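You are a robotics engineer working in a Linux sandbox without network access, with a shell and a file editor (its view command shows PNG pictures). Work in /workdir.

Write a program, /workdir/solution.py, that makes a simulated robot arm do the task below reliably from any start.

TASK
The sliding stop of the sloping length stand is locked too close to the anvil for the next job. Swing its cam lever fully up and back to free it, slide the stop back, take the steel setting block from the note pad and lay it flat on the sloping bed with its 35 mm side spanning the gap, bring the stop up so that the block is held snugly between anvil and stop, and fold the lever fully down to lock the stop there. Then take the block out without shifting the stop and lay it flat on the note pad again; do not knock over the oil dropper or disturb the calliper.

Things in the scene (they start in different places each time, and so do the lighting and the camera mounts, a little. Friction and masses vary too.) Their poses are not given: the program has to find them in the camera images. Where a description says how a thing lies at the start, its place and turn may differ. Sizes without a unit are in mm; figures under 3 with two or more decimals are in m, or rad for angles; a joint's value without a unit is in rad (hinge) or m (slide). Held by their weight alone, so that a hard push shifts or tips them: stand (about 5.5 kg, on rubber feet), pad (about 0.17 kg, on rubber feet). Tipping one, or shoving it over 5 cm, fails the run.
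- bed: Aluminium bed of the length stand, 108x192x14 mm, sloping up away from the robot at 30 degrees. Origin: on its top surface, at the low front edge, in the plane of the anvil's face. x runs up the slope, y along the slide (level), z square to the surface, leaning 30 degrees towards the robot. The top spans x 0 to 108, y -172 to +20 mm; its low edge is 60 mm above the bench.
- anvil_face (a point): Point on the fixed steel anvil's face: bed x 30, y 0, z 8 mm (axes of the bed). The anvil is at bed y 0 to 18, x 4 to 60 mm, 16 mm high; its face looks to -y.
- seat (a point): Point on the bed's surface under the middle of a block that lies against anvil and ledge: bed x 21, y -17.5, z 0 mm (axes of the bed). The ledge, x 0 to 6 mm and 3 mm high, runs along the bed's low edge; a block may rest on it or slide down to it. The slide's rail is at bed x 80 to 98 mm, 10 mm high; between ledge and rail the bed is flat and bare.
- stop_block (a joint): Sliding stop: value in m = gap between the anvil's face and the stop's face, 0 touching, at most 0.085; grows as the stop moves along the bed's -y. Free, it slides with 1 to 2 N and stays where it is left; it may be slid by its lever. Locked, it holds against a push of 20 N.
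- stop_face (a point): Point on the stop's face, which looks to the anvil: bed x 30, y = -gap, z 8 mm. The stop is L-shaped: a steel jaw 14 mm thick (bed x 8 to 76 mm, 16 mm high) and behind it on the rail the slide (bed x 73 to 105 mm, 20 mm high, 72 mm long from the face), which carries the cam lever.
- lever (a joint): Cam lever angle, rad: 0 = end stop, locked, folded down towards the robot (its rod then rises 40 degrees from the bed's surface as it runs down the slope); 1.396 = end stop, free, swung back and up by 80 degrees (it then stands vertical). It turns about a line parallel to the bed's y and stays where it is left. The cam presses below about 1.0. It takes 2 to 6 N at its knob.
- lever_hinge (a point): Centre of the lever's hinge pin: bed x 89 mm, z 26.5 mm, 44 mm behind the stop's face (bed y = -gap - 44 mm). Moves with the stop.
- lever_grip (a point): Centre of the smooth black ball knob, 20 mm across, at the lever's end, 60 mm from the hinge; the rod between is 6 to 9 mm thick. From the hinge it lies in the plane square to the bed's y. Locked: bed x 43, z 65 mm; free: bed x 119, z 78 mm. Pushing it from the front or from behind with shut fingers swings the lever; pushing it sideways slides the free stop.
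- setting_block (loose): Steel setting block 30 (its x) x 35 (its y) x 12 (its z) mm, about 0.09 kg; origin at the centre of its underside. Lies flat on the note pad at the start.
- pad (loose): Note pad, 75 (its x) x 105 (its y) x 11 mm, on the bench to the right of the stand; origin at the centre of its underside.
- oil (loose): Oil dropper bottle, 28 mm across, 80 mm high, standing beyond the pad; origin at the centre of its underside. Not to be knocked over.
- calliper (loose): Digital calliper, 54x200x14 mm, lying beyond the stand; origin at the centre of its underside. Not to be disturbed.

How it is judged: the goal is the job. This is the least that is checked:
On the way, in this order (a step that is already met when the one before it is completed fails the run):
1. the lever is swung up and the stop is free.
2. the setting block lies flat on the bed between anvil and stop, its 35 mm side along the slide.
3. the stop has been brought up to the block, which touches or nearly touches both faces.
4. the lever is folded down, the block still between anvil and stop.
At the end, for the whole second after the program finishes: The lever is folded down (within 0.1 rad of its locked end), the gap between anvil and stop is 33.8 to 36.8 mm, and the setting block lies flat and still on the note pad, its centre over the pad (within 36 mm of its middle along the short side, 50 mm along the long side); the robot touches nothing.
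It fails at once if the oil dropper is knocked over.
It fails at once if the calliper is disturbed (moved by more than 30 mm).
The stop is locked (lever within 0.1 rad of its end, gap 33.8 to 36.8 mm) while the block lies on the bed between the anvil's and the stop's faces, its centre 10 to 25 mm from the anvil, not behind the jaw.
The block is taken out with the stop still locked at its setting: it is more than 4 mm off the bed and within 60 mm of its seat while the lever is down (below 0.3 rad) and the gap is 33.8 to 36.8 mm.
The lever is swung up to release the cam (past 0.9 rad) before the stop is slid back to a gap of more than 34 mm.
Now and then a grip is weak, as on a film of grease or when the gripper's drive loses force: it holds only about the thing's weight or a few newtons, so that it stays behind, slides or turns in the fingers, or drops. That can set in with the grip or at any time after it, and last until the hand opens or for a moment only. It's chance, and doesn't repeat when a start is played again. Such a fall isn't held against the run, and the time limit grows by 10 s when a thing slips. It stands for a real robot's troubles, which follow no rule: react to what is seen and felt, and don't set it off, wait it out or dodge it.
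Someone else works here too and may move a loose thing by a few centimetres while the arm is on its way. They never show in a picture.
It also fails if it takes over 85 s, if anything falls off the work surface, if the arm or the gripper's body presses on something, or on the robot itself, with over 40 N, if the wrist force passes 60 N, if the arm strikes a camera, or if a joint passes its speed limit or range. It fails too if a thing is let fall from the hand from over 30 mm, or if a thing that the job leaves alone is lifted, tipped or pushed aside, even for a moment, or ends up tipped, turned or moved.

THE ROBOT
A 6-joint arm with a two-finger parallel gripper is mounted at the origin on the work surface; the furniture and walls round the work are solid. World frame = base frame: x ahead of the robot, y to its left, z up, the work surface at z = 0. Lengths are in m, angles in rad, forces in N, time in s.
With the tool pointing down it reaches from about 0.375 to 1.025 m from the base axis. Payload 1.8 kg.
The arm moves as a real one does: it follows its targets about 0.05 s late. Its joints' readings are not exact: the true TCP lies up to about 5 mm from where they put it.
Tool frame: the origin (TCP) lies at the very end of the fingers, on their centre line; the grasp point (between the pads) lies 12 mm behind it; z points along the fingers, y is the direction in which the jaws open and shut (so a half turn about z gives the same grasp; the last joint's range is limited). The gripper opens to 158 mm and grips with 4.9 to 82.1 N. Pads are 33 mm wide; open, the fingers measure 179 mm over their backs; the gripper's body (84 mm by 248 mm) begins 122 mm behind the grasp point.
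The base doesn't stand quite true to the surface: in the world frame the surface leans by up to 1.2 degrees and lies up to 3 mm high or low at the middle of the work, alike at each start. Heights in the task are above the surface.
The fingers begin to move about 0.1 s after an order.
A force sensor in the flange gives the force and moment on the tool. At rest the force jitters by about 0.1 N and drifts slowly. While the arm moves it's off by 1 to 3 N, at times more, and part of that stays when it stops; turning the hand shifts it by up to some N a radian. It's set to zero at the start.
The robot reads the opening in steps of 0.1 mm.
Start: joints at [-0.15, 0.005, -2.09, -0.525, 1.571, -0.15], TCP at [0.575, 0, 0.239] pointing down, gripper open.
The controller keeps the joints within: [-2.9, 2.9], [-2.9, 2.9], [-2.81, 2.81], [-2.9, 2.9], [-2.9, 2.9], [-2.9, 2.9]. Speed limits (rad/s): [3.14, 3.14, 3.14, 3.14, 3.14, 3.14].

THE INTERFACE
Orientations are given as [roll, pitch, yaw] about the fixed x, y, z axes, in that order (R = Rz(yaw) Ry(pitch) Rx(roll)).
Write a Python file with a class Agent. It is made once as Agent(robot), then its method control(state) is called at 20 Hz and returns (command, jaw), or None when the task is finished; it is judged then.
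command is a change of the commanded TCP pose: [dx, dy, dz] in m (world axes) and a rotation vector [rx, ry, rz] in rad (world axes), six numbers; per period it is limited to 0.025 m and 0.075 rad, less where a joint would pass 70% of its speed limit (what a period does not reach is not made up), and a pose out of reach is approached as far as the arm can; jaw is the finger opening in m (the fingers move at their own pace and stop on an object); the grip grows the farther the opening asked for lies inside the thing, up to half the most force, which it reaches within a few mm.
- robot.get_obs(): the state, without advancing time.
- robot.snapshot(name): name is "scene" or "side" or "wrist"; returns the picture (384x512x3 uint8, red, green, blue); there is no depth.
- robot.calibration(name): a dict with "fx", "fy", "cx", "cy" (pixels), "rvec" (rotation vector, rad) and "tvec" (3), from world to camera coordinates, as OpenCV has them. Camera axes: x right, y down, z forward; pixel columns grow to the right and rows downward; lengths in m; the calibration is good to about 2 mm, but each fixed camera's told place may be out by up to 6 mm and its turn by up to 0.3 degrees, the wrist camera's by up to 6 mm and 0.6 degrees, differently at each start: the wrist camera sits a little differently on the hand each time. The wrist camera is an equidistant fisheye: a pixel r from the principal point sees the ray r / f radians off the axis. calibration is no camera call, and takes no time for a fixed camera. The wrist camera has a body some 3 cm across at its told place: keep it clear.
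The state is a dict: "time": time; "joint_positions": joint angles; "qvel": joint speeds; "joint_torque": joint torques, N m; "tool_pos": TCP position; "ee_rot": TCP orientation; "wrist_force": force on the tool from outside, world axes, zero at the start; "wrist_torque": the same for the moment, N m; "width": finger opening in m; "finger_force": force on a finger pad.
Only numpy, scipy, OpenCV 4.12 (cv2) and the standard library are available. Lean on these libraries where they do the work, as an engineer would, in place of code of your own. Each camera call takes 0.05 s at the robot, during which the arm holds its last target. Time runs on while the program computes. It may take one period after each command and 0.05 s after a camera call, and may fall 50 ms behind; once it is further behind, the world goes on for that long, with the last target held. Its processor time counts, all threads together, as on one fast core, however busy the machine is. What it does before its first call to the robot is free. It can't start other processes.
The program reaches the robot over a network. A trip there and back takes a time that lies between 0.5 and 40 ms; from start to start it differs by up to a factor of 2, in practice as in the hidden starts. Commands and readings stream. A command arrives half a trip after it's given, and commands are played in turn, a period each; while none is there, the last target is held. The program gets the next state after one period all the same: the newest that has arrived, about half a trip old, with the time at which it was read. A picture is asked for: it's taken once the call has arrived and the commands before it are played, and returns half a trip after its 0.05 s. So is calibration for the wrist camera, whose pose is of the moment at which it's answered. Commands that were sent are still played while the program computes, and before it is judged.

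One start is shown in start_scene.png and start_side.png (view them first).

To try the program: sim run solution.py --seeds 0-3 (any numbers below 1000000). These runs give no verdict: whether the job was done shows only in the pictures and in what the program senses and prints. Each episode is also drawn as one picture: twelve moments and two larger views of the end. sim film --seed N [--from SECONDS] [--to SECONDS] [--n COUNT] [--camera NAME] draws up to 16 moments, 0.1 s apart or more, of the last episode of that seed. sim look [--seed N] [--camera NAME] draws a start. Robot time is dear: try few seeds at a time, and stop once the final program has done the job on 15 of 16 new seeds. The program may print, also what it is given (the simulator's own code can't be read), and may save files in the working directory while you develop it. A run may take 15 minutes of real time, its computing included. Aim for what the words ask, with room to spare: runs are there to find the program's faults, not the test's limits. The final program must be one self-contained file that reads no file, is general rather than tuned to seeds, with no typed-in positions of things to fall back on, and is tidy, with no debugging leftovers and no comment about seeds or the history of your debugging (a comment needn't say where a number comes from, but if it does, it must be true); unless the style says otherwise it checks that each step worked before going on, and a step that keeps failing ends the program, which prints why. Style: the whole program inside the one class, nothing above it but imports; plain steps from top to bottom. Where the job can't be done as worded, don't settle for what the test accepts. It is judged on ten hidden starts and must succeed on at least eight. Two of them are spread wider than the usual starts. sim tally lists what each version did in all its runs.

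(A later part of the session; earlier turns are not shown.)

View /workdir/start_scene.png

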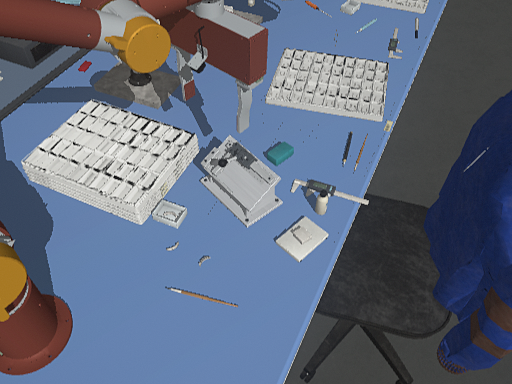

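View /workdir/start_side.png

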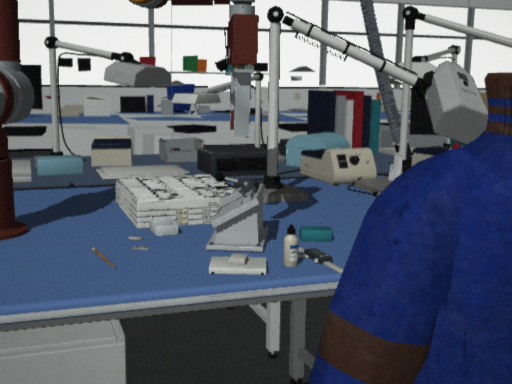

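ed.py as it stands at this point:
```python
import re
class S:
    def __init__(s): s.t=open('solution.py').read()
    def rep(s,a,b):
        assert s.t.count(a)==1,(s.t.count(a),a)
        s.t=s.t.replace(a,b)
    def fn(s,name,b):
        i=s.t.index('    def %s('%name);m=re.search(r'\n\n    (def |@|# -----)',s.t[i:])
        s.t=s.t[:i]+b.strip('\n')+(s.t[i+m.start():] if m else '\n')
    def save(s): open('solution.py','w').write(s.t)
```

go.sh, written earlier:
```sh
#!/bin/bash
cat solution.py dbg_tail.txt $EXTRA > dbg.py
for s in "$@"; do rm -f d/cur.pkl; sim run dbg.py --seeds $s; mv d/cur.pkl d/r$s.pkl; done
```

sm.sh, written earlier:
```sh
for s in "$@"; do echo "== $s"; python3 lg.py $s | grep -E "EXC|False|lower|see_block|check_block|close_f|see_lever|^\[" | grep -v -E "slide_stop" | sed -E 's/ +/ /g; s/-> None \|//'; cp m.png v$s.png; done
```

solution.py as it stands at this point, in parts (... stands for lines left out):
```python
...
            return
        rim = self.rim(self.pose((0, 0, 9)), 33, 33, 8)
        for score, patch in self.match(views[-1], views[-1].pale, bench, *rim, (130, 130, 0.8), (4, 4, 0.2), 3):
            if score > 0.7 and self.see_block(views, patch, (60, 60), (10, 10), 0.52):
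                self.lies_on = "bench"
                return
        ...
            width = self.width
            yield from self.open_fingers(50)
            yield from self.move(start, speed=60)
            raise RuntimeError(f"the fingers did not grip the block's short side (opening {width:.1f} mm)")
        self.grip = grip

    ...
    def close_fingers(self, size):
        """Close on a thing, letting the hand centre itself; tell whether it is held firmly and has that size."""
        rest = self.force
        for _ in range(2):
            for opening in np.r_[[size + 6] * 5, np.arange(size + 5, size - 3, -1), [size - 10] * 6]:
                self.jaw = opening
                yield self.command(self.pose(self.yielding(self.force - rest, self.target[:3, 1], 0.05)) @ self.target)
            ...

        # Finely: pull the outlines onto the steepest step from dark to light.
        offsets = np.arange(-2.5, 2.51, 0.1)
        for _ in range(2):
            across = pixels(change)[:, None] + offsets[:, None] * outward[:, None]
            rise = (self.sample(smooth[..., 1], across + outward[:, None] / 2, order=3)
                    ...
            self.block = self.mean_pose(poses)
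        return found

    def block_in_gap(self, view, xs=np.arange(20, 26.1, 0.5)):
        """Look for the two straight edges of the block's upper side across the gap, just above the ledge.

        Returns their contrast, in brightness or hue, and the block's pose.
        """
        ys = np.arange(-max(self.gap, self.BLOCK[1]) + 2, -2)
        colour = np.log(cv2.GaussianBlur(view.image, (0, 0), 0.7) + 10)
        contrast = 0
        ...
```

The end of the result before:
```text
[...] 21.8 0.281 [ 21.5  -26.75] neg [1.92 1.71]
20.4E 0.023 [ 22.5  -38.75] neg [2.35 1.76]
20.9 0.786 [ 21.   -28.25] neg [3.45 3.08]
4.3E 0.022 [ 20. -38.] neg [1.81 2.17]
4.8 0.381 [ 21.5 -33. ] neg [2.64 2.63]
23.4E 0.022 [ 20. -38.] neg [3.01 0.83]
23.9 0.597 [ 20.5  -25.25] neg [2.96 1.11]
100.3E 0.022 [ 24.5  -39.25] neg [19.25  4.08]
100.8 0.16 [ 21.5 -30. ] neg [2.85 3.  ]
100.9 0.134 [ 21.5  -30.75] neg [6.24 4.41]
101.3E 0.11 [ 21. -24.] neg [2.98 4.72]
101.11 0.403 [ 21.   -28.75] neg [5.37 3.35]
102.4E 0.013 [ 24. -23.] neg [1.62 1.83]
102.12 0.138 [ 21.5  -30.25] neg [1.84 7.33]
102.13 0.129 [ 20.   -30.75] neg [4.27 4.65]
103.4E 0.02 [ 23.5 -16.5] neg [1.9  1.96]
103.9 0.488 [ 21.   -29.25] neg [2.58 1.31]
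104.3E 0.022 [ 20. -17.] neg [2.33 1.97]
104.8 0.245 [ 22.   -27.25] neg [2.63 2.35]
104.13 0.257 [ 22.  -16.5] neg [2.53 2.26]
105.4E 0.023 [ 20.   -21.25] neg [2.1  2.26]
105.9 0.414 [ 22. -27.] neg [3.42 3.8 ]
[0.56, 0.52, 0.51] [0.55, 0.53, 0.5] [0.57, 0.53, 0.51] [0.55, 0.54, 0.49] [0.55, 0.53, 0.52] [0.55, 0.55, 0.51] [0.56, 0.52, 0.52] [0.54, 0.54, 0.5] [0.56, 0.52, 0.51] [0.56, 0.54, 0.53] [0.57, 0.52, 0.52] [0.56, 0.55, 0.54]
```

```bash
cd /workdir; python3 - <<'E'
from ed import S
s=S()
s.rep('def block_in_gap(self, view, xs=np.arange(20, 26.1, 0.5)):','def block_in_gap(self, view):')
s.rep('        ys = np.arange(-max(self.gap, self.BLOCK[1]) + 2, -2)','        xs, ys = np.arange(20, 26.1, 0.5), np.arange(2 - max(self.gap, self.BLOCK[1]), -2)')
s.rep('score > 0.7 and','score > 0.65 and')
s.rep('''        for _ in range(2):
            for opening''','''        for _ in range(3):
            for opening''')
s.rep("did not grip the block's short side","got no firm grip across the block's short side")
s.save()
d=open('dbg_tail.txt').read().replace("_n in('refine_stand',","_n in('refine_stand','block_in_gap',");open('dbg_tail.txt','w').write(d)
E
sed -i 's/rate_|/rate_|in_gap|/' sm.sh
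cat > inj1.txt <<'E'
_c=Agent.command
def command(s,g):
    if s.grip is not None and WHEN in s.ph and 'carry' in s.ph and not hasattr(s,'did') and abs((inv(s.foot())@s.hand)[1,3]-YY)<15: s.did=1;s.n=3
    c=_c(s,g)
    if getattr(s,'n',0)>0: s.n-=1;return c[0],.036
    return c
Agent.command=command
E
(echo "WHEN='load_block';YY=-190"; cat inj1.txt) > ia.txt
(echo "WHEN='return_block';YY=-70"; cat inj1.txt; cat <<'E'
_p=Agent.pick_up
def pick_up(s,*a):
    if not hasattr(s,'mv'): s.mv=1;s.block=s.pose((-22,8,0))@s.block
    yield from _p(s,*a)
Agent.pick_up=pick_up
E
) > ib.txt
F='drawn|1 run|printed'; ./go.sh 102 | grep -v -E "$F"; EXTRA=ia.txt ./go.sh 100 | grep -v -E "$F"; EXTRA=ib.txt ./go.sh 106 | grep -v -E "$F"; bash sm.sh 102 100 106 | grep -v -E "see_lever|sq=41"
```

```text
seed 102: ran (57.57 s, 2.46 s of it while the program computed)
  peaks (forces smoothed over 0.04 s; joint_speed as a share of its limit): {'wrist_N': 20.23, 'joint_speed': 0.57}; upsets: ['stand was moved 26 mm at 0.6 s']
    survey: the stand has been moved.
    Done: the stop is locked at the block's length and the block is back on the pad.
seed 100: ran (67.05 s, 2.91 s of it while the program computed)
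  peaks (forces smoothed over 0.04 s; joint_speed as a share of its limit): {'wrist_N': 18.33, 'joint_speed': 0.57}
    load_block: the block has slipped from the fingers.
    Done: the stop is locked at the block's length and the block is back on the pad.
seed 106: ran (76.74 s, 5.33 s of it while the program computed)
  peaks (forces smoothed over 0.04 s; joint_speed as a share of its limit): {'wrist_N': 19.89, 'joint_speed': 0.57}
    load_block: the block has been moved.
    return_block: the block has slipped from the fingers.
    Done: the stop is locked at the block's length and the block is back on the pad.
== 102
 1.3- 1.3 refine_stand -> False | [475.4 -18. 65.3 0.9 -29.8 -6.1]
 0.0- 1.3 survey -> EXC the stand has been moved
 13.6- 13.6 see_block -> True | [ 437.3 -338.8 12. 0.4 0.8 -51.3] [0.51 0.53 0.56 0.55 0.37 0.42 0.59 0.55 0.38 0.42]
 17.2- 17.2 rate_block -> 0.34
 17.1- 17.2 check_block_unmoved  [ 437.3 -338.8 12. 0.4 0.8 -51.3] [0.34 0.35]
 17.2- 20.0 lower -> -6.61
 25.1- 27.3 lower -> 0.64 | [ 24.3 -26.9 0.6 -0.1 -0.1 0. ]
 31.6- 31.6 block_in_gap -> 0.14 [468.9 -37.5 77.1 1.2 -29.7 -6.4]
 44.4- 47.0 lower -> -2.02
 52.5- 54.9 lower -> -2.20 | [ 0.7 0.3 -2.2 -0.2 -0.1 62.3]
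 56.3- 56.3 rate_block -> 0.67
[-0.82 -0.36 -2.78 -2.37 0.86 -0.59] [ 0.16 0.75 -1.98 -0.21 1.7 1.95]
== 100
 13.0- 13.0 see_block -> True | [ 447.1 -283.4 11.7 0.4 1. -74.6] [0.89 0.74 0.94 0.81 0.71 0.64 0.94 0.8 0.71 0.64]
 16.1- 16.1 rate_block -> 0.64
 16.0- 16.1 check_block_unmoved  [ 447.1 -283.4 11.7 0.4 1. -74.6] [0.64]
 16.1- 18.2 lower -> -4.32
 19.9- 20.9 move -> EXC the block has slipped from the fingers
 19.9- 20.9 carry -> EXC the block has slipped from the fingers
 10.4- 20.9 load_block -> EXC the block has slipped from the fingers
 23.9- 23.9 see_block -> False | [ 459.5 -118.7 112.8 0.9 0. -32.7] [ 0.01 -0.09 0.01 -0.14 0. -0.14 -0.16 -0.11 -0.18 -0.12]
 23.9- 23.9 see_block -> True | [ 469.2 -164.1 2.6 0.9 0.6 -41. ] [0.87 0.68 0.91 0.73 0.51 0.38 0.91 0.73 0.51 0.38]
 27.6- 27.6 rate_block -> 0.94
 27.6- 27.6 check_block_unmoved  [ 469.2 -164.1 2.6 0.9 0.6 -41. ] [0.94]
 27.6- 29.8 lower -> -4.84
 34.4- 36.6 lower -> -0.32 | [ 24.3 -26.8 -0.3 -0. -0.1 0. ]
 40.8- 40.8 block_in_gap -> 0.16 [536.2 -19.7 75.9 1.7 -30.2 2.1]
 54.1- 56.9 lower -> -3.74
 62.5- 62.5 see_pad -> False | [ 461. -275.5 11.8 0.2 1.1 -87.6]
 62.5- 64.4 lower -> -1.36 | [ 0.4 -0.1 -1.4 -0. -0. 30. ]
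 65.8- 65.8 rate_block -> 0.67
[-0.74 -0.23 -2.7 -2.23 0.93 -1.89] [ 0.15 0.78 -1.89 -0.28 1.78 2.25]
== 106
 13.1- 13.1 see_block -> True | [ 432.3 -291.3 13.4 -0.1 0.9 -80.2] [0.72 0.78 0.72 0.75 0.6 0.61 0.72 0.77 0.6 0.63]
 16.2- 16.2 rate_block -> 0.11
 13.1- 16.2 pick_up -> EXC the block has been moved
 10.5- 16.2 load_block -> EXC the block has been moved
 19.2- 19.2 see_block -> True | [ 431.8 -291.1 13.4 -0.1 0.9 -79.7] [0.74 0.74 0.78 0.76 0.67 0.66 0.78 0.76 0.67 0.66]
 22.4- 22.4 rate_block -> 0.50
 22.3- 22.4 check_block_unmoved  [ 431.8 -291.1 13.4 -0.1 0.9 -79.7] [0.5]
 22.4- 24.6 lower -> -6.16
 29.8- 32.1 lower -> -0.69 | [ 24.2 -26.6 -0.7 -0. -0.1 -0. ]
 36.3- 36.3 block_in_gap -> 0.11 [543. -37.6 75.2 1.5 -29.6 -16.2]
 49.6- 52.3 lower -> -2.96
 54.4- 56.0 move -> EXC the block has slipped from the fingers
 54.4- 56.0 carry -> EXC the block has slipped from the fingers
 49.5- 56.0 return_block -> EXC the block has slipped from the fingers
 59.0- 59.0 see_block -> False | [ 439.2 -137.2 172.4 0.5 0.6 -35. ] [-0.04 -0.01 -0.04 0.02 -0.05 0.01 -0.09 -0.01 -0.12 -0.07]
 59.0- 59.0 see_block -> True | [394.6 -84.9 0.3 1.1 0.5 -39.7] [0.69 0.69 0.69 0.69 0.38 0.33 0.69 0.69 0.38 0.33]
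 62.6- 62.6 rate_block -> 0.44
 62.5- 62.6 check_block_unmoved  [394.6 -84.9 0.3 1.1 0.5 -39.7] [0.44]
 62.6- 64.2 lower -> -1.02
 67.9- 70.3 lower -> -2.38 | [ 0.4 -0.1 -2.5 -0. -0.1 31.1]
 71.7- 71.7 rate_block -> 0.44
 74.6- 74.6 see_block -> True | [ 441.7 -292.3 13.4 0.4 0.8 -49.7] [0.8 0.55 0.8 0.52 0.67 0.4 0.8 0.55 0.67 0.42]
[-0.78 -0.23 -2.7 -2.23 0.82 -1.55] [ 0.17 0.65 -1.92 -0.31 1.64 2.1 ]
```

View /workdir/v106.png

```bash
cd /workdir; sim tally | tail -4; cat solution.py
```

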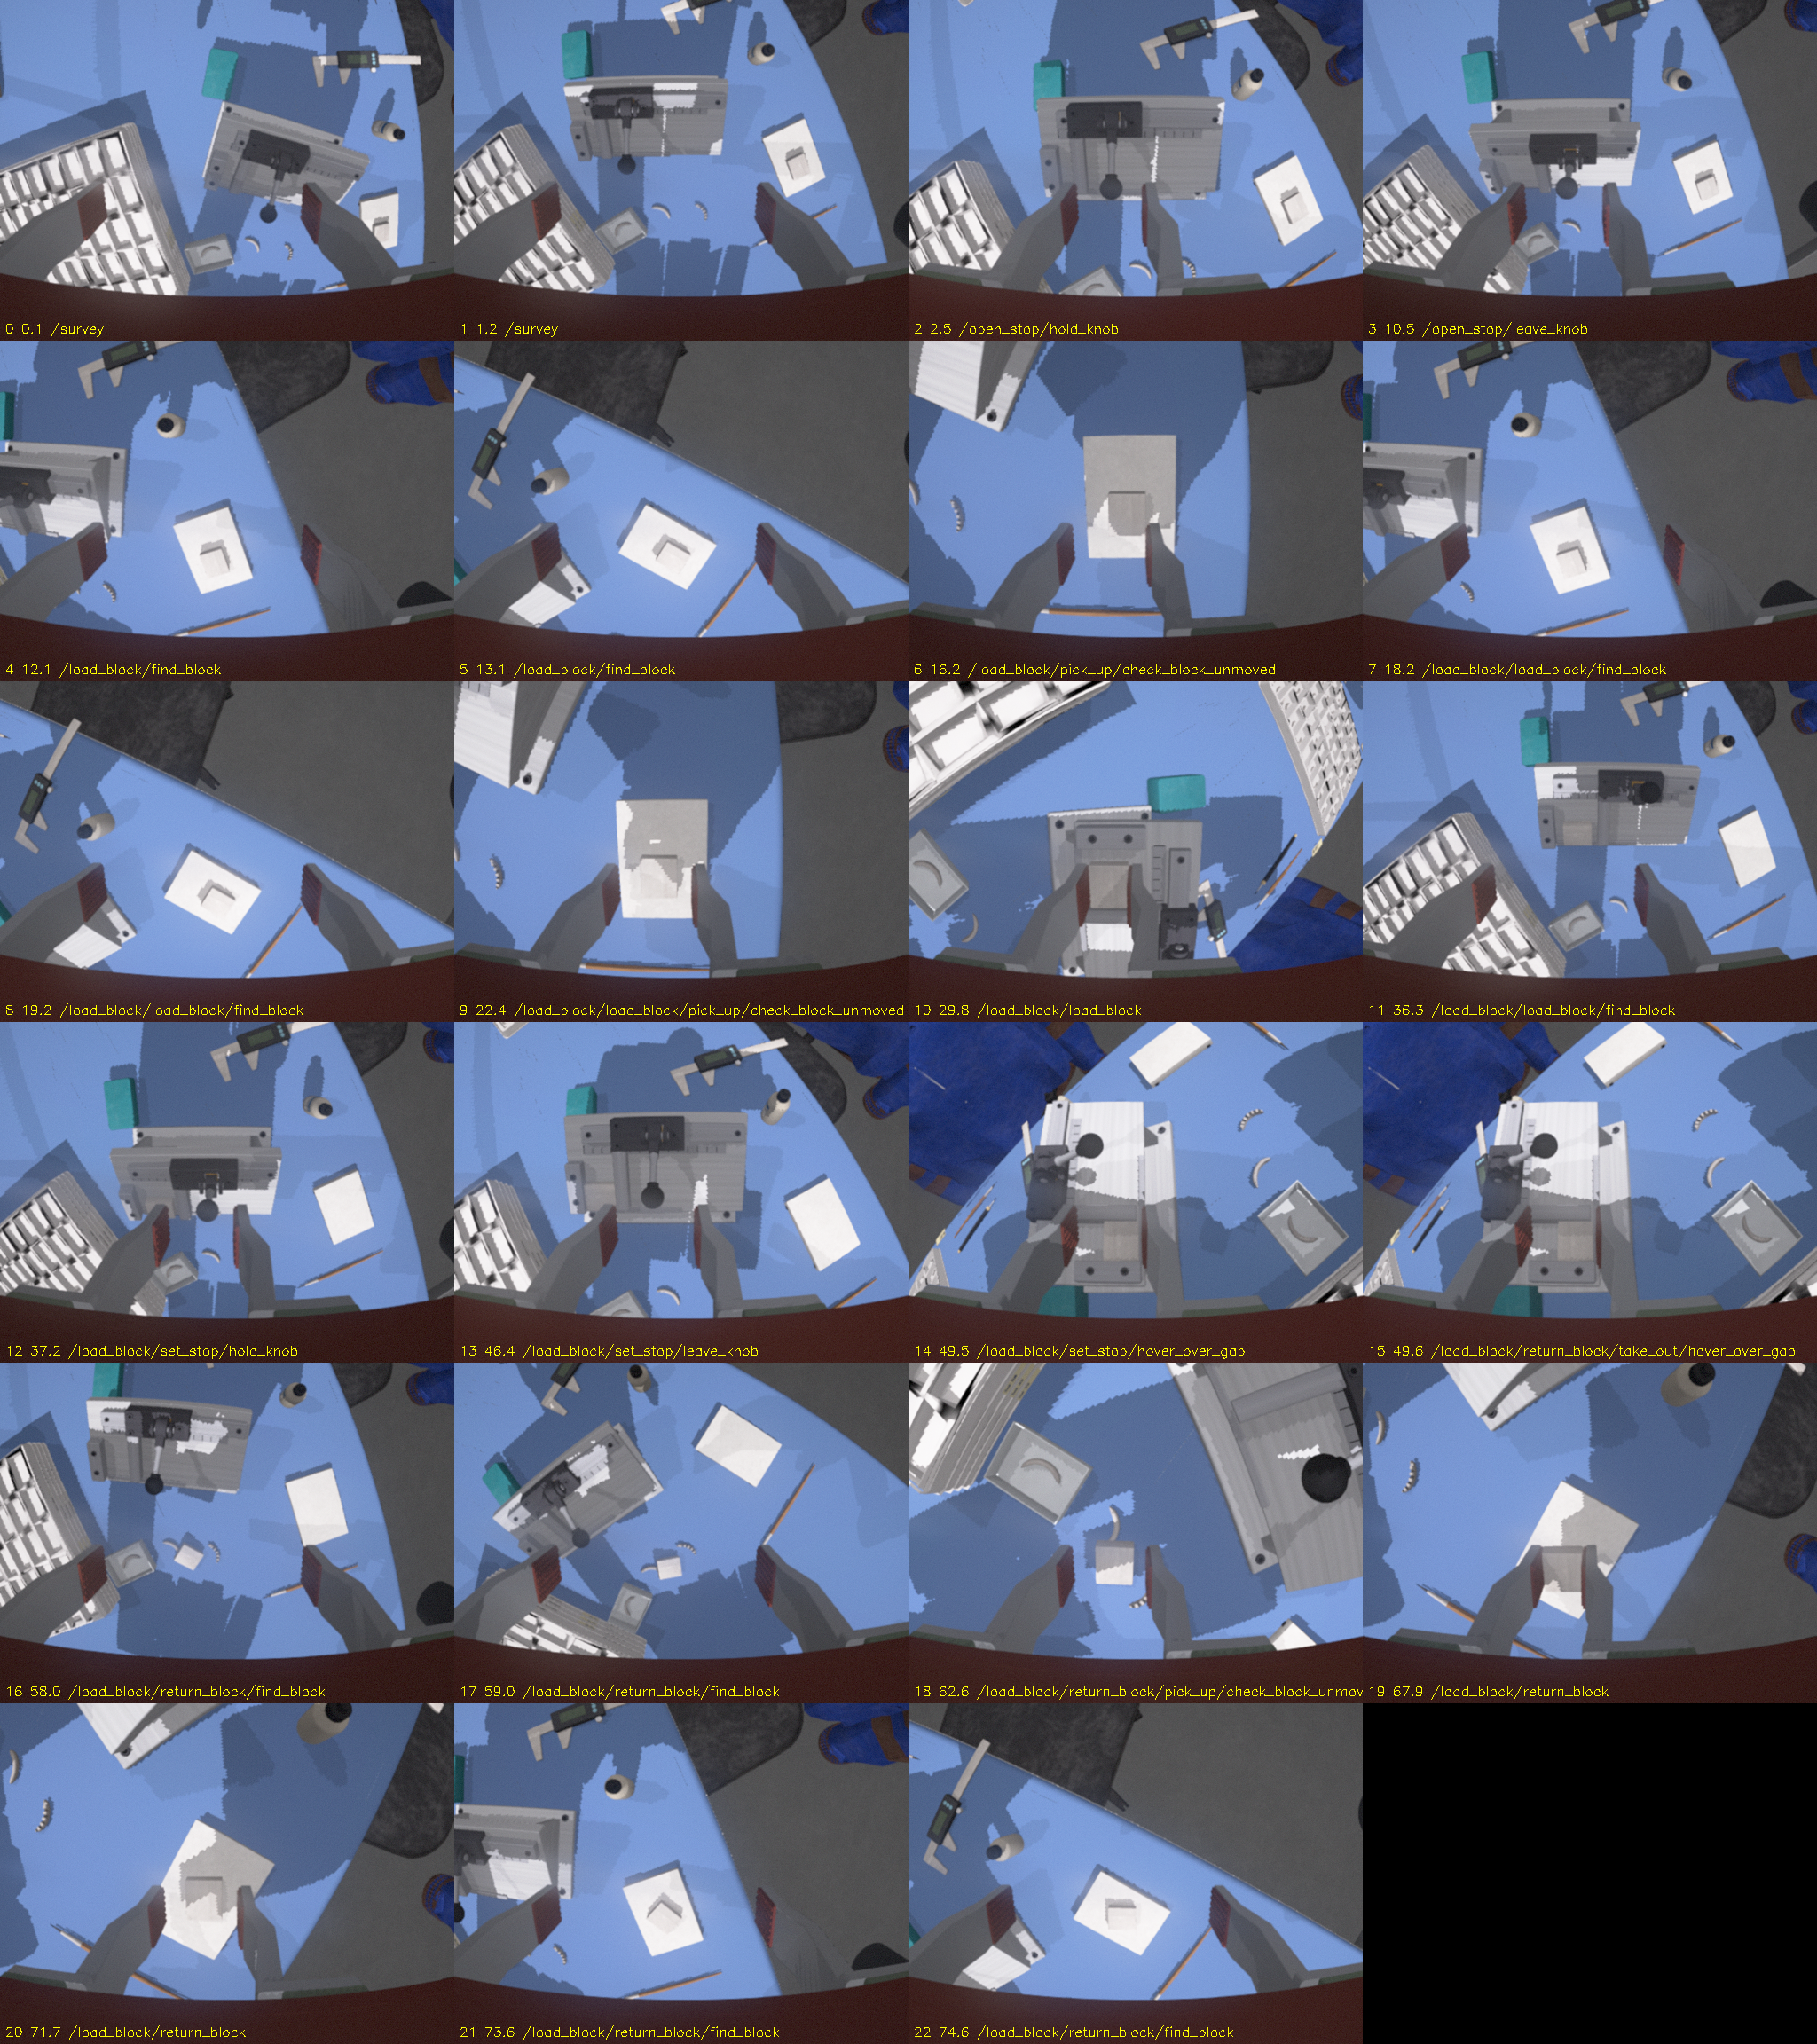

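```text
version 11, dbg.py: 1 runs, on seeds 102; peak wrist force 20 N, highest fall 0 mm, largest shift of a thing to be left alone 0 mm
version 12, dbg.py: 1 runs, on seeds 100; peak wrist force 18 N, highest fall 60 mm, largest shift of a thing to be left alone 0 mm
version 13, dbg.py: 1 runs, on seeds 106; peak wrist force 20 N, highest fall 144 mm, largest shift of a thing to be left alone 1 mm
The program as it stands hasn't run.
from types import SimpleNamespace

import cv2
import numpy as np
from numpy.linalg import inv, norm
from scipy.ndimage import map_coordinates
from scipy.optimize import least_squares
from scipy.spatial.transform import Rotation


class Agent:
    """Sets the stop of the length stand to the setting block; run() lists the steps.

    Lengths are in mm, angles in rad, forces in N. Poses are 4x4 matrices. A step is a generator that
    yields one command per period and raises RuntimeError if it finds that it has not worked.
    """

    SLOPE = np.radians(30)
    FREE = 1.396  # lever angle at its upper end stop
    KNOB_DEPTH = 13.0  # the held knob's centre behind the fingertips
    FOLLOW = 0.3  # share of the lever's turn that the hand makes with it
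    OPEN_GAP = 50.0  # gap that leaves room to lay the block in
    FIRM = 25.0  # least finger force of a sound grip
    PAD = np.array([75.0, 105.0, 11.0])
    BLOCK = np.array([30.0, 35.0, 12.0])
    TIP_HEIGHT = 4.2  # fingertips above the block's underside, so that they clear the ledge
    LEAN = np.radians(35)  # sideways lean of the hand when it reaches into the closed gap
    # Dark screw heads on the anvil, the rail and the base plate, in the bed's axes.
    SCREWS = np.array([[46, 9, 16.8], [18, 9, 16.8], [89, -10, 10.8], [89, -160, 10.8],
                       [-22.5, 11, -40.4], [-22.5, -161, -40.4], [61.7, 11, -90], [61.7, -161, -90]])

    def __init__(self, robot):
        cv2.setNumThreads(1)
        self.robot = robot
        told = robot.calibration("wrist")
        self.read(robot.get_obs())
        self.focal, self.centre = np.array([told["fx"], told["fy"]]), np.array([told["cx"], told["cy"]])
        self.mount = inv(self.pose(1000 * np.ravel(told["tvec"]), np.ravel(told["rvec"])) @ self.hand)
        self.target, self.jaw = self.downward((575, 0, 239), 0), self.width  # the arm's start pose
        self.bed = self.pad = self.oil = self.gap = self.angle = None  # as last seen
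        self.block = None  # the block's pose when it was last seen or held
        self.lies_on = None  # "pad", "bed" or "bench" while it is known where the block lies
        self.grip = None  # the hand's pose on the block while it is held
        self.steps = self.run()

    def control(self, state):
        self.read(state)
        return next(self.steps, None)

    def read(self, state):
        self.hand = self.pose(1000 * np.asarray(state["tool_pos"]),
                              Rotation.from_euler("xyz", state["ee_rot"]).as_rotvec())
        self.force = np.array(state["wrist_force"])
        self.width, self.squeeze = 1000 * state["width"], state["finger_force"]

    # ---------------------------------------------------------------- the job

    def run(self):
        for step in (self.survey, self.open_stop, self.load_block, self.set_stop, self.return_block):
            for _ in range(5):
                try:
                    yield from step()
                    break
                except RuntimeError as trouble:
                    print(f"{step.__name__}: {trouble}.")
            else:
                print(f"Giving up: {step.__name__} keeps failing for the reasons above.")
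                return
        print("Done: the stop is locked at the block's length and the block is back on the pad.")

    def survey(self):
        """Calibrate the wrist camera and find the stand, its lever and the pad."""
        if self.bed is None:
            view = self.look()
            if not (self.calibrate_camera(view) and self.find_stand(view)):
                yield from self.move(self.pose((-25, -25, 0)) @ self.target)
                raise RuntimeError("the finger pads or the stand cannot be made out")
        yield from self.move(self.foot() @ self.downward((0, -100, 235), 0))
        view = self.inspect_stand()
        self.see_lever(view)
        if not self.see_pad(view, self.foot() @ self.pose((40, -310, self.PAD[2])), 175):
            raise RuntimeError("no pad is to be seen to the right of the stand")
        self.block = self.pad

    def open_stop(self):
        """Swing the lever fully up and slide the stop back."""
        rest = yield from self.hold_knob(self.FREE)
        if (yield from self.swing_lever(self.FREE, rest)):
            yield from self.slide_stop(self.OPEN_GAP, 30, rest)
        yield from self.leave_knob()
        if self.angle < self.FREE - 0.1:
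            raise RuntimeError("the lever is not fully up")
        if self.gap < self.OPEN_GAP - 4:
            raise RuntimeError("the stop has not slid back")

    def load_block(self):
        """Take the block and lay it on the bed, just above the ledge, in the middle of the gap."""
        seat = self.pose((24, -self.gap / 2, 0))
        yield from self.find_block()
        if self.lies_on in ("pad", "bench"):
            leans = [lean for lean in np.linspace(0, self.LEAN, 8)
                     if self.joints(self.over(seat) @ self.grip_pose(lean))[2] > -2.78]
            yield from self.pick_up(min(leans, default=self.LEAN), self.over(seat))
        if self.grip is not None:
            yield from self.carry([self.over(seat)])
            self.inspect_stand(3)
            yield from self.put_down(self.bed @ seat)
            yield from self.find_block()
        if self.lies_on != "bed":
            raise RuntimeError("the block has not stayed on the bed")

    def set_stop(self):
        """Bring the stop up to the block and, still pressing it there, fold the lever fully down."""
        clamped = self.angle < 1.15
        snug = self.angle < 0.8 and abs(self.gap - self.BLOCK[1]) < 1.1
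        rest = yield from self.hold_knob(self.FREE if clamped and not snug else 0)
        if not snug and (not clamped or (yield from self.swing_lever(self.FREE, rest))):
            met = self.gap > 43 and (yield from self.slide_stop(41, 20, rest))
            met = met or (yield from self.slide_stop(31, 8, rest))
            snug = met and abs(self.held_lever()[0] - self.BLOCK[1]) < 3
        folded = snug and (yield from self.swing_lever(0, rest))
        yield from self.leave_knob()
        if not snug:
            raise RuntimeError("the stop was not felt to meet the block at its full length")
        if abs(self.gap - self.BLOCK[1]) > 1.7:
            raise RuntimeError(f"the stop stands at {self.gap:.1f} mm")
        if folded:
            yield from self.hover_over_gap()
        if not folded or self.angle > 0.12:
            raise RuntimeError("the lever is not fully down")

    def return_block(self):
        """Lift the block out of the gap and lay it on the middle of the pad."""
        yield from self.find_block()
        if self.lies_on == "bed":
            yield from self.take_out()
        elif self.lies_on and not self.well_on_pad():
            yield from self.pick_up(0, self.pad)
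        if self.grip is not None:
            turns = np.arange(0, 2 * np.pi, np.pi / 6)
            yield from self.carry([self.pad @ self.pose((0, 0, 22), (0, 0, turn)) for turn in turns])
            self.see_pad(self.look(), self.pad, 63)
            place = self.target @ inv(self.grip)
            place[:3, 3] = self.pad[:3, 3]
            yield from self.put_down(place)
            if self.rate_block(self.look(), place) > 0.45:
                self.lies_on = "pad"
            yield from self.find_block()
        if not self.well_on_pad():
            raise RuntimeError("the block does not lie on the pad")

    # ---------------------------------------------------------------- working the lever

    def hold_knob(self, end):
        """Grip the knob from its sides for a swing to an end; return the wrist force before the grip.

        The knob creeps between the pads as it turns, so it is gripped off centre to leave room for that.
        """
        yield from self.travel(self.at_knob(self.gap, self.angle, 45), 50)
        self.see_lever(self.inspect_stand())
        # Small angles can hardly be told apart from above; a lever that is to be raised lies at its end.
        self.angle = 0.0 if end and self.angle < 0.2 else np.clip(self.angle, 0, self.FREE)
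        room = self.pose((end - self.angle) * np.array([-2.5, 0, 1.5]))
        yield from self.move(self.at_knob(self.gap, self.angle) @ room, speed=100, settle=True)
        rest = self.force
        if not (yield from self.close_fingers(20)):
            yield from self.leave_knob()
            raise RuntimeError("the fingers do not hold the knob")
        return rest

    def swing_lever(self, end, rest):
        """Lead the knob along its arc, yielding across it; tell whether the end stop was felt.

        At the upper end a small rise in force must do, as a hard push there would tip the stand.
        """
        sense, side = (1 if end else -1), self.bed[:3, 1]
        pace, drags = 0.0, [2.0] * 12
        for _ in range(160):
            angle = self.held_lever()[1]
            left = sense * (end - angle)
            if left < -0.25 or self.width < 14:
                break
            rise = np.radians(40) + np.clip(angle, 0, self.FREE)
            along = sense * self.bed[:3, :3] @ [np.sin(rise), 0, np.cos(rise)]
            push = self.force - rest
            drags.append(-push @ along)
            enough = min(np.median(drags[-12:-4]) + 2.5, 9) if end and left < 0.12 else 15
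            if min(drags[-2:]) > enough:
                yield self.command(self.pose(-2 * along) @ self.target)
                return left < 0.12
            press = 3.5 * side if not end and angle > 0.5 else 0
            pace = min(pace + 0.3, 1.8, max(0.55, 10 * (left - 0.08)))
            shift = (pace * along + self.yielding(push, np.cross(along, side), 0.03)
                     + self.yielding(push + press, side, 0.08))
            knob = self.apply(self.target, (0, 0, -self.KNOB_DEPTH))
            turn = sense * self.FOLLOW * pace / 60 * side
            yield self.command(self.pose(knob + shift, turn) @ self.pose(-knob) @ self.target)
        return False

    def slide_stop(self, gap, speed, rest):
        """Slide the free stop by its knob towards a gap; tell whether it ran against something."""
        sense = np.sign(gap - self.held_lever()[0])
        along = -sense * self.bed[:3, 1]
        for _ in range(80):
            push = self.force - rest
            if -push @ along > 6 + speed / 10:
                return True
            if sense * (gap - self.held_lever()[0]) < 0:
                break
            shift = along * speed / 20 + sum(self.yielding(push, self.bed[:3, axis], 0.04) for axis in (0, 2))
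            yield self.command(self.pose(shift) @ self.target)
        return False

    def held_lever(self):
        """The gap and the lever's angle, going by where the hand holds the knob."""
        x, y, z = self.apply(inv(self.bed) @ self.hand, (0, 0, -self.KNOB_DEPTH))
        return -44 - y, np.arctan2(z - 26.5, 89 - x) - np.radians(40)

    def leave_knob(self):
        yield from self.wait(2)
        yield from self.open_fingers(60)
        yield from self.move(self.target @ self.pose((0, 0, -45)))
        self.see_lever(self.inspect_stand())

    def inspect_stand(self, least=4):
        """Look at the stand and return the view; search anew if fewer screws than the least are in place."""
        view, before = self.look(), self.bed
        if not self.refine_stand(view, 0.002, least):
            self.find_stand(view)
        if norm(self.apply(self.bed - before, self.SCREWS), axis=1).max() > 8:
            if self.lies_on == "bed":
                self.block = self.bed @ inv(before) @ self.block
            raise RuntimeError("the stand has been moved")
        return view

    # ---------------------------------------------------------------- handling the block

    def find_block(self):
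        """Unless it is known where the block is, look for it around its last known place."""
        if self.lies_on or self.grip is not None:
            return
        x, y, _ = self.apply(inv(self.foot()), self.block[:3, 3])
        if x > -25 and y > -100:
            yield from self.travel(self.foot() @ self.downward((-10, -20, 225), 0, 0.1), 110)
            view = self.inspect_stand()
            self.see_lever(view)
            contrast, block = self.block_in_gap(view)
            if contrast > 0.07:
                self.block, self.lies_on = block, "bed"
                return
        bench = self.foot() @ self.pose((min(x, -50) if y > -190 else x, y, 0))
        at_pad = norm((self.block - self.pad)[:2, 3]) < 70
        spot = (*self.pad[:2, 3], 160) if at_pad else (*bench[:2, 3], 230)
        views = []
        for yaw in (-0.15, -0.85):
            yield from self.travel(self.downward(spot, yaw) @ self.pose((70 if at_pad else 20, 0, 0)), 158)
            views.append(self.look())
        self.see_pad(views[-1], self.pad, 63)
        if at_pad:
            self.see_oil(views[0])
        if self.see_block(views, self.pad, self.PAD[:2] / 2, self.PAD[:2] / 2 - 4, 0.38):
            self.lies_on = "pad"
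            return
        rim = self.rim(self.pose((0, 0, 9)), 33, 33, 8)
        for score, patch in self.match(views[-1], views[-1].pale, bench, *rim, (130, 130, 0.8), (4, 4, 0.2), 3):
            if score > 0.65 and self.see_block(views, patch, (60, 60), (10, 10), 0.52):
                self.lies_on = "bench"
                return
        raise RuntimeError("the block is not to be seen")

    def well_on_pad(self):
        offset = self.apply(inv(self.pad), self.block[:3, 3])[:2]
        return self.lies_on == "pad" and all(abs(offset) < self.PAD[:2] / 2 - 15)

    def pick_up(self, least_lean, goal):
        """Lift the block off a level surface, with the grip that gives the best way to its goal."""
        def cost(hand, grip):
            leaning = 300 * (1 + grip[2, 2])
            return self.cost([hand, *self.way_round(hand, goal @ grip, grip, 140)]) + leaning

        options = [(self.block @ self.pose(turn=(0, 0, turn)) @ grip, grip)
                   for turn in (0, np.pi) for flip in (0, np.pi)
                   for grip in (self.grip_pose(least_lean, flip), self.grip_pose(self.LEAN, flip))]
        hand, grip = min(options, key=lambda option: cost(*option))
        self.jaw, self.lies_on = 56, None
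        yield from self.move(self.pose((0, 0, 90)) @ hand, self.pose((0, 0, 18)) @ hand, settle=True)
        self.check_block_unmoved()
        yield from self.grasp_block(hand @ inv(grip), grip)
        yield from self.move(self.pose((0, 0, 20)) @ self.target, speed=60)
        if self.squeeze < self.FIRM:
< truncated lines 295-597 >
...).all(axis=2).any(axis=0)]

        def pixels(change):
            return self.project(view, self.bed @ self.pose(change[:3], change[3:]), screws)

        change = np.zeros(6)
        apart = found - pixels(change)[:, None]
        shifts = np.vstack([[0, 0], apart[norm(apart, axis=2) < 10]])
        shift = min(shifts, key=lambda s: np.minimum(norm(apart - s, axis=2).min(axis=1), 4).sum())
        spread = np.repeat([1 + 200 * turn_spread, turn_spread], 3)
        for radius in (4, 2, 1):
            distance = norm(found - shift - pixels(change)[:, None], axis=2)
            near = distance.min(axis=1) < radius
            seen, shift = found[distance.argmin(axis=1)], 0
            change = least_squares(lambda c: np.r_[(pixels(c) - seen)[near].ravel() / 0.2, c / spread],
                                   change, loss="soft_l1", x_scale=spread).x
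        if near.sum() >= least:
            self.bed = self.bed @ self.pose(change[:3], change[3:])
        return near.sum() >= least

    def see_lever(self, view):
        """Find the gap and the lever's angle at which a dark ball best fits the picture."""
        gap, angle = np.mgrid[0:86:0.25, -0.1:1.55:0.02].reshape(2, -1)
        centre = self.apply(inv(view.hand @ self.mount) @ self.bed, self.knob(gap, angle))
        radius = self.focal[0] * 10 / norm(centre, axis=1)[:, None, None]
        turn = np.linspace(0, 2 * np.pi, 16, endpoint=False)
        ring, middle = np.c_[np.cos(turn), np.sin(turn)], self.to_pixels(centre)[:, None]
        light = cv2.GaussianBlur(view.light, (0, 0), 0.8)
        inside = self.sample(light, middle + (radius - 1.1) * ring)
        outside = self.sample(light, middle + (radius + 0.6) * ring)
        best = (np.tanh(outside - inside) - 0.3 * inside).mean(axis=1).argmax()
        self.gap, self.angle = gap[best], angle[best]

    def see_pad(self, view, around, reach):
        """Look for the pad's top within reach of a pose at that height; tell whether it was found."""
        rim = self.rim(np.eye(4), *self.PAD[:2], 5)
        pad = self.match(view, view.pale, around, *rim, (reach, reach, 1.56), (7, 7, 0.12))[0][1]
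        rim = self.rim(np.eye(4), *self.PAD[:2], 2.5)
        score, pad = self.match(view, view.pale, pad, *rim, (7, 7, 0.12), (1, 1, 0.02))[0]
        if score > 0.5:
            self.pad = pad
        return score > 0.5

    def see_oil(self, view):
        """Find the foot of the oil dropper, seen from above as a small disc on the bench beyond the pad."""
        turn = np.linspace(0, 2 * np.pi, 12, endpoint=False)
        rings = [np.c_[radius * np.cos(turn), radius * np.sin(turn), np.full(12, 35)] for radius in (10, 25)]
        beyond = self.pose(self.pad[:3, 3] + [130, 20, -self.PAD[2]])
        self.oil = self.match(view, view.off_bench, beyond, np.vstack(rings), np.repeat([1, -1], 12),
                              (110, 110, 0), (3, 3, 1))[0][1]

    def see_block(self, views, surface, half_size, reach, least):
        """Look for the block within reach of a rectangular surface's middle; tell whether all views show it."""
        guesses = [self.fit_block(view, surface, half_size, surface, reach, np.radians(np.arange(0, 180, 5)))[1]
                   for view in views]
        fits = [[self.fit_block(view, surface, half_size, guess, (5, 5), quarter + np.radians(np.arange(-4, 5)))
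                 for view in views] for guess in guesses for quarter in (0, np.pi / 2)]
        scores, poses = zip(*max(fits, key=lambda fit: sum(score for score, _ in fit)))
        found = np.mean(scores) > least and min(scores) > least - 0.15
        if found:
            self.block = self.mean_pose(poses)
        return found

    def block_in_gap(self, view):
        """Look for the two straight edges of the block's upper side across the gap, just above the ledge.

        Returns their contrast, in brightness or hue, and the block's pose.
        """
        xs, ys = np.arange(20, 26.1, 0.5), np.arange(2 - max(self.gap, self.BLOCK[1]), -2)
        colour = np.log(cv2.GaussianBlur(view.image, (0, 0), 0.7) + 10)
        contrast = 0
        for height in (0, self.BLOCK[2]):
            edge = np.stack(np.broadcast_arrays(xs[:, None] + self.BLOCK[0] / 2, ys, height), axis=-1)
            above, below = (self.project(view, self.bed, edge + [side, 0, 0]).astype(np.float32) for side in (2, -2))
            step = cv2.remap(colour, above, None, cv2.INTER_LINEAR) - cv2.remap(colour, below, None, cv2.INTER_LINEAR)
            step = cv2.blur(step, (7, 1))
            contrast = contrast + norm(step + 2 * (step - step.mean(axis=2, keepdims=True)), axis=2) / 2
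        along = np.percentile(np.lib.stride_tricks.sliding_window_view(contrast, 29, axis=1), 15, axis=2)
        row, col = np.unravel_index(along.argmax(), along.shape)
        return along[row, col], self.bed @ self.pose((xs[row], ys[col + 14], 0))

    def rate_block(self, view, block):
        """How well the picture shows the block at about this pose."""
        return self.fit_block(view, block, (99, 99), block, (5, 5), np.radians(np.arange(-6, 7, 2)))[0]

    def fit_block(self, view, surface, half_size, guess, reach, turns):
        """Shift and turn a guess at the block's pose on a surface; return the best score and pose."""
        eye = self.apply(inv(surface), (view.hand @ self.mount)[:3, 3])
        guess = inv(surface) @ guess
        start, scale = guess[:2, 3], 2
        span, border = int(max(reach) * scale), 32 * scale
        half = span + border

        # A plan view at the height of the block's top, in which its foot is shifted towards the camera.
        grid = np.moveaxis(np.mgrid[-half:half + 1, -half:half + 1][::-1], 0, -1) / scale
        top = np.dstack([grid + start, np.full(grid.shape[:2], self.BLOCK[2])])
        light = self.sample(view.light, self.project(view, surface, top))
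        beneath = eye[:2] + (grid + start - eye[:2]) * eye[2] / (eye[2] - self.BLOCK[2])
        on_surface = (abs(beneath) < np.subtract(half_size, 2)).all(axis=2).astype(np.float32)

        fits = []
        for turn in turns + np.arctan2(guess[1, 0], guess[0, 0]):
            axes = self.pose(turn=(0, 0, turn))[:2, :2]
            turned, valid = (cv2.warpAffine(picture, np.c_[axes, half - axes @ [half, half]], light.shape,
                                            flags=cv2.INTER_LINEAR | cv2.WARP_INVERSE_MAP,
                                            borderMode=cv2.BORDER_REPLICATE) for picture in (light, on_surface))
            foot = np.clip((eye[:2] - start) @ axes * self.BLOCK[2] / eye[2], -10, 10)
            score = (self.edge_score(turned, valid, self.BLOCK[:2], foot, scale, border)
                     + self.edge_score(turned.T, valid.T, self.BLOCK[1::-1], foot[::-1], scale, border).T)
            shifts = grid[border:-border, border:-border] @ axes.T
            score[(abs(shifts) > reach).any(axis=2)] = -np.inf
            best = np.unravel_index(score.argmax(), score.shape)
            fits.append((score[best], surface @ self.pose((*(start + shifts[best]), 0), (0, 0, turn))))
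        return max(fits, key=lambda fit: fit[0])

    @staticmethod
    def edge_score(light, valid, size, foot, scale, border):
        """For each place in a plan view, rate the evidence for the block's left and right sides.

        A side turned to the camera must show as a dark band. A side turned away may show as the edge
        of a shadow, as a faint step, or not at all. No edge may run on past the corners.
        """
        def along(evidence, x, y, length):
            total = cv2.blur(evidence, (1, int(length * scale) | 1))
            row, col = border + round(y * scale), border + round(x * scale)
            return total[row:row - 2 * border, col:col - 2 * border] * length

        smooth = cv2.GaussianBlur(light, (0, 0), 0.8, sigmaY=1.3)
        slope, askew = cv2.Sobel(smooth, -1, 1, 0, ksize=1), cv2.Sobel(smooth, -1, 0, 1, ksize=1)
        strength = cv2.dilate(np.hypot(slope, 2 * askew), np.ones((3, 5)))
        step = valid * slope / (strength + 0.03)
        score = -0.5 * along(cv2.blur(abs(step), (int(size[0] - 5) * scale, 1)), 0, 0, size[1] - 5)
        for side in (-1, 1):
            fall, rise = np.maximum(-side * step, 0), np.maximum(side * step, 0)
            x, shown = side * size[0] / 2, float(np.clip(side * foot[0] - 0.5, 0, 1))
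            edge = fall + (1 - shown) * rise / (1 + np.square(np.square(strength / 0.12)))
            score += (1 + shown) * along(edge, x, 0, size[1])
            score += shown * (along(rise, x + foot[0], foot[1], size[1]) - 0.6 * size[1])
            for end in (-1, 1):
                score -= (1 + shown) * along(edge, x, end * (size[1] / 2 + 3.5), 5)
        return score / 130

    def match(self, view, picture, frame, points, weights, reach, step, count=1):
        """Slide and turn weighted points in a frame's plane; return the best distinct (score, pose)s."""
        xs, ys, turns = (np.arange(-r, r + s / 2, s) for r, s in zip(reach, step))
        shifts = np.stack(np.meshgrid(xs, ys, [0]), axis=-1).reshape(-1, 3)
        scores = np.array([
            self.sample(picture, self.project(view, frame, self.apply(self.pose(turn=(0, 0, turn)), points)
                                              + shifts[:, None])) @ weights for turn in turns])
        found = []
        for _ in range(count):
            turn, place = np.unravel_index(scores.argmax(), scores.shape)
            found.append((scores[turn, place], frame @ self.pose(shifts[place], (0, 0, turns[turn]))))
            scores[:, norm(shifts - shifts[place], axis=1) < 2 * step[0]] = -np.inf
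        return found

    def rim(self, frame, length, width, margin):
        """Points just inside (positive weight) and just outside (negative weight) a rectangle."""
        points, weights = [], []
        for side in (-1, 1):
            for share in (-0.4, -0.14, 0.14, 0.4):
                for out in (-1, 1):
                    points += [(side * (length / 2 + out * margin), share * width, 0),
                               (share * length, side * (width / 2 + out * margin), 0)]
                    weights += [-out / 16] * 2
        return self.apply(frame, points), np.array(weights)

    @staticmethod
    def dark_spots(view):
        disc = cv2.getStructuringElement(cv2.MORPH_ELLIPSE, (11, 11))
        hollows = cv2.morphologyEx(cv2.GaussianBlur(view.light, (0, 0), 0.7), cv2.MORPH_BLACKHAT, disc)
        return cv2.GaussianBlur(hollows, (0, 0), 1.3)

    # ---------------------------------------------------------------- geometry

    def foot(self):
        """The bed's frame without its slope, lowered to the bench."""
        return self.bed @ inv(self.pose((0, 0, 60), (0, -self.SLOPE, 0)))

    def at_knob(self, gap, angle, clear=0.0):
        """The hand's pose with the knob between its pads, or drawn back from there."""
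        tilt = np.interp(norm(self.apply(self.bed, self.knob(30, 0))[:2]), (400, 480), (0, 0.3))  # within reach
        hand = self.downward(self.knob(gap, angle), 0, tilt - self.FOLLOW * angle - self.SLOPE)
        return self.bed @ hand @ self.pose((0, 0, self.KNOB_DEPTH - clear))

    @staticmethod
    def knob(gap, angle):
        """Centre of the lever's knob in the bed's axes."""
        rise = np.radians(40) + angle
        return np.stack([89 - 60 * np.cos(rise), -44 - gap, 26.5 + 60 * np.sin(rise)], axis=-1)

    def project(self, view, frame, points):
        return self.to_pixels(self.apply(inv(view.hand @ self.mount) @ frame, points))

    def to_pixels(self, points):
        """Equidistant fisheye projection of points in the camera's axes."""
        off_axis = np.hypot(points[..., :1], points[..., 1:2]) + 1e-9
        return self.centre + self.focal * points[..., :2] * (np.arctan2(off_axis, points[..., 2:]) / off_axis)

    @staticmethod
    def sample(picture, pixels, order=1):
        return map_coordinates(picture, [pixels[..., 1], pixels[..., 0]], order=order, mode="nearest")

    @staticmethod
    def pose(shift=(0, 0, 0), turn=(0, 0, 0)):
        matrix = np.eye(4)
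        matrix[:3, :3], matrix[:3, 3] = Rotation.from_rotvec(turn).as_matrix(), shift
        return matrix

    def mean_pose(self, poses):
        poses = np.asarray(poses)
        return self.pose(poses[:, :3, 3].mean(axis=0), Rotation.from_matrix(poses[:, :3, :3]).mean().as_rotvec())

    @staticmethod
    def apply(pose, points):
        return np.asarray(points) @ pose[:3, :3].T + pose[:3, 3]

    def grip_pose(self, lean, flip=0.0):
        """The hand's pose on the block, in the block's axes, leaning towards +y about the jaws' axis.

        A leaning hand holds the block by the corners of its pads. These fit between anvil and stop with
        room to spare, and the arm need not fold as far. Without the flip the camera is on the -y side.
        """
        depth = 16 - self.TIP_HEIGHT
        corner = (min(depth / np.tan(lean + 1e-9), 33 * np.cos(lean)) - depth * np.tan(lean)) / 2
        corner -= 1.5 * np.sin(lean)  # brings the gripped patch nearer to the block's centre of mass
        return (self.pose((0, corner, self.TIP_HEIGHT), (-lean, 0, 0)) @ self.pose((0, -16.5, 0))
                @ self.downward((0, 0, 0), flip - np.pi / 2))

    def downward(self, place, yaw, tilt=0.0):
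        """A hand pose that points down, turned by yaw, then tipped forward by tilt."""
        return self.pose(place, Rotation.from_euler("xzy", (np.pi, yaw, -tilt)).as_rotvec())

    @staticmethod
    def joints(hand):
        """Joint angles for a hand pose, in the posture that the arm starts in."""
        upper, fore = 451.7, 423.0
        axis = hand[:3, 2]
        wrist = hand[:3, 3] - 305.3 * axis
        base = np.arctan2(wrist[1], wrist[0]) - np.arcsin(86.2 / max(norm(wrist[:2]), 87))
        ahead, left = np.array([np.cos(base), np.sin(base), 0]), np.array([-np.sin(base), np.cos(base), 0])
        pitch = np.arctan2(axis @ ahead, -axis[2])
        link = ahead * np.cos(pitch) + [0, 0, np.sin(pitch)]
        out, up = (wrist - 200 * link) @ ahead, wrist[2] - 200 * link[2] - 304.1
        fold = np.arccos(np.clip((out ** 2 + up ** 2 - upper ** 2 - fore ** 2) / (2 * upper * fore), -1, 1))
        shoulder = np.arctan2(out, up) - np.arctan2(fore * np.sin(fold), upper + fore * np.cos(fold))
        return np.array([base, shoulder, -fold, np.pi / 2 - pitch - shoulder - fold,
                         np.pi / 2 + np.arcsin(axis @ left), np.arctan2(-hand[:3, 1] @ link, hand[:3, 0] @ link)])

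    @staticmethod
    def difference(start, goal):
        return (goal - start)[:3, 3], Rotation.from_matrix(goal[:3, :3] @ start[:3, :3].T).as_rotvec()

    def between(self, start, goal, shares):
        shift, turn = self.difference(start, goal)
        poses = np.tile(start, (len(shares), 1, 1))
        poses[:, :3, :3] = Rotation.from_rotvec(np.outer(shares, turn)).as_matrix() @ start[:3, :3]
        poses[:, :3, 3] += np.outer(shares, shift)
        return poses
```

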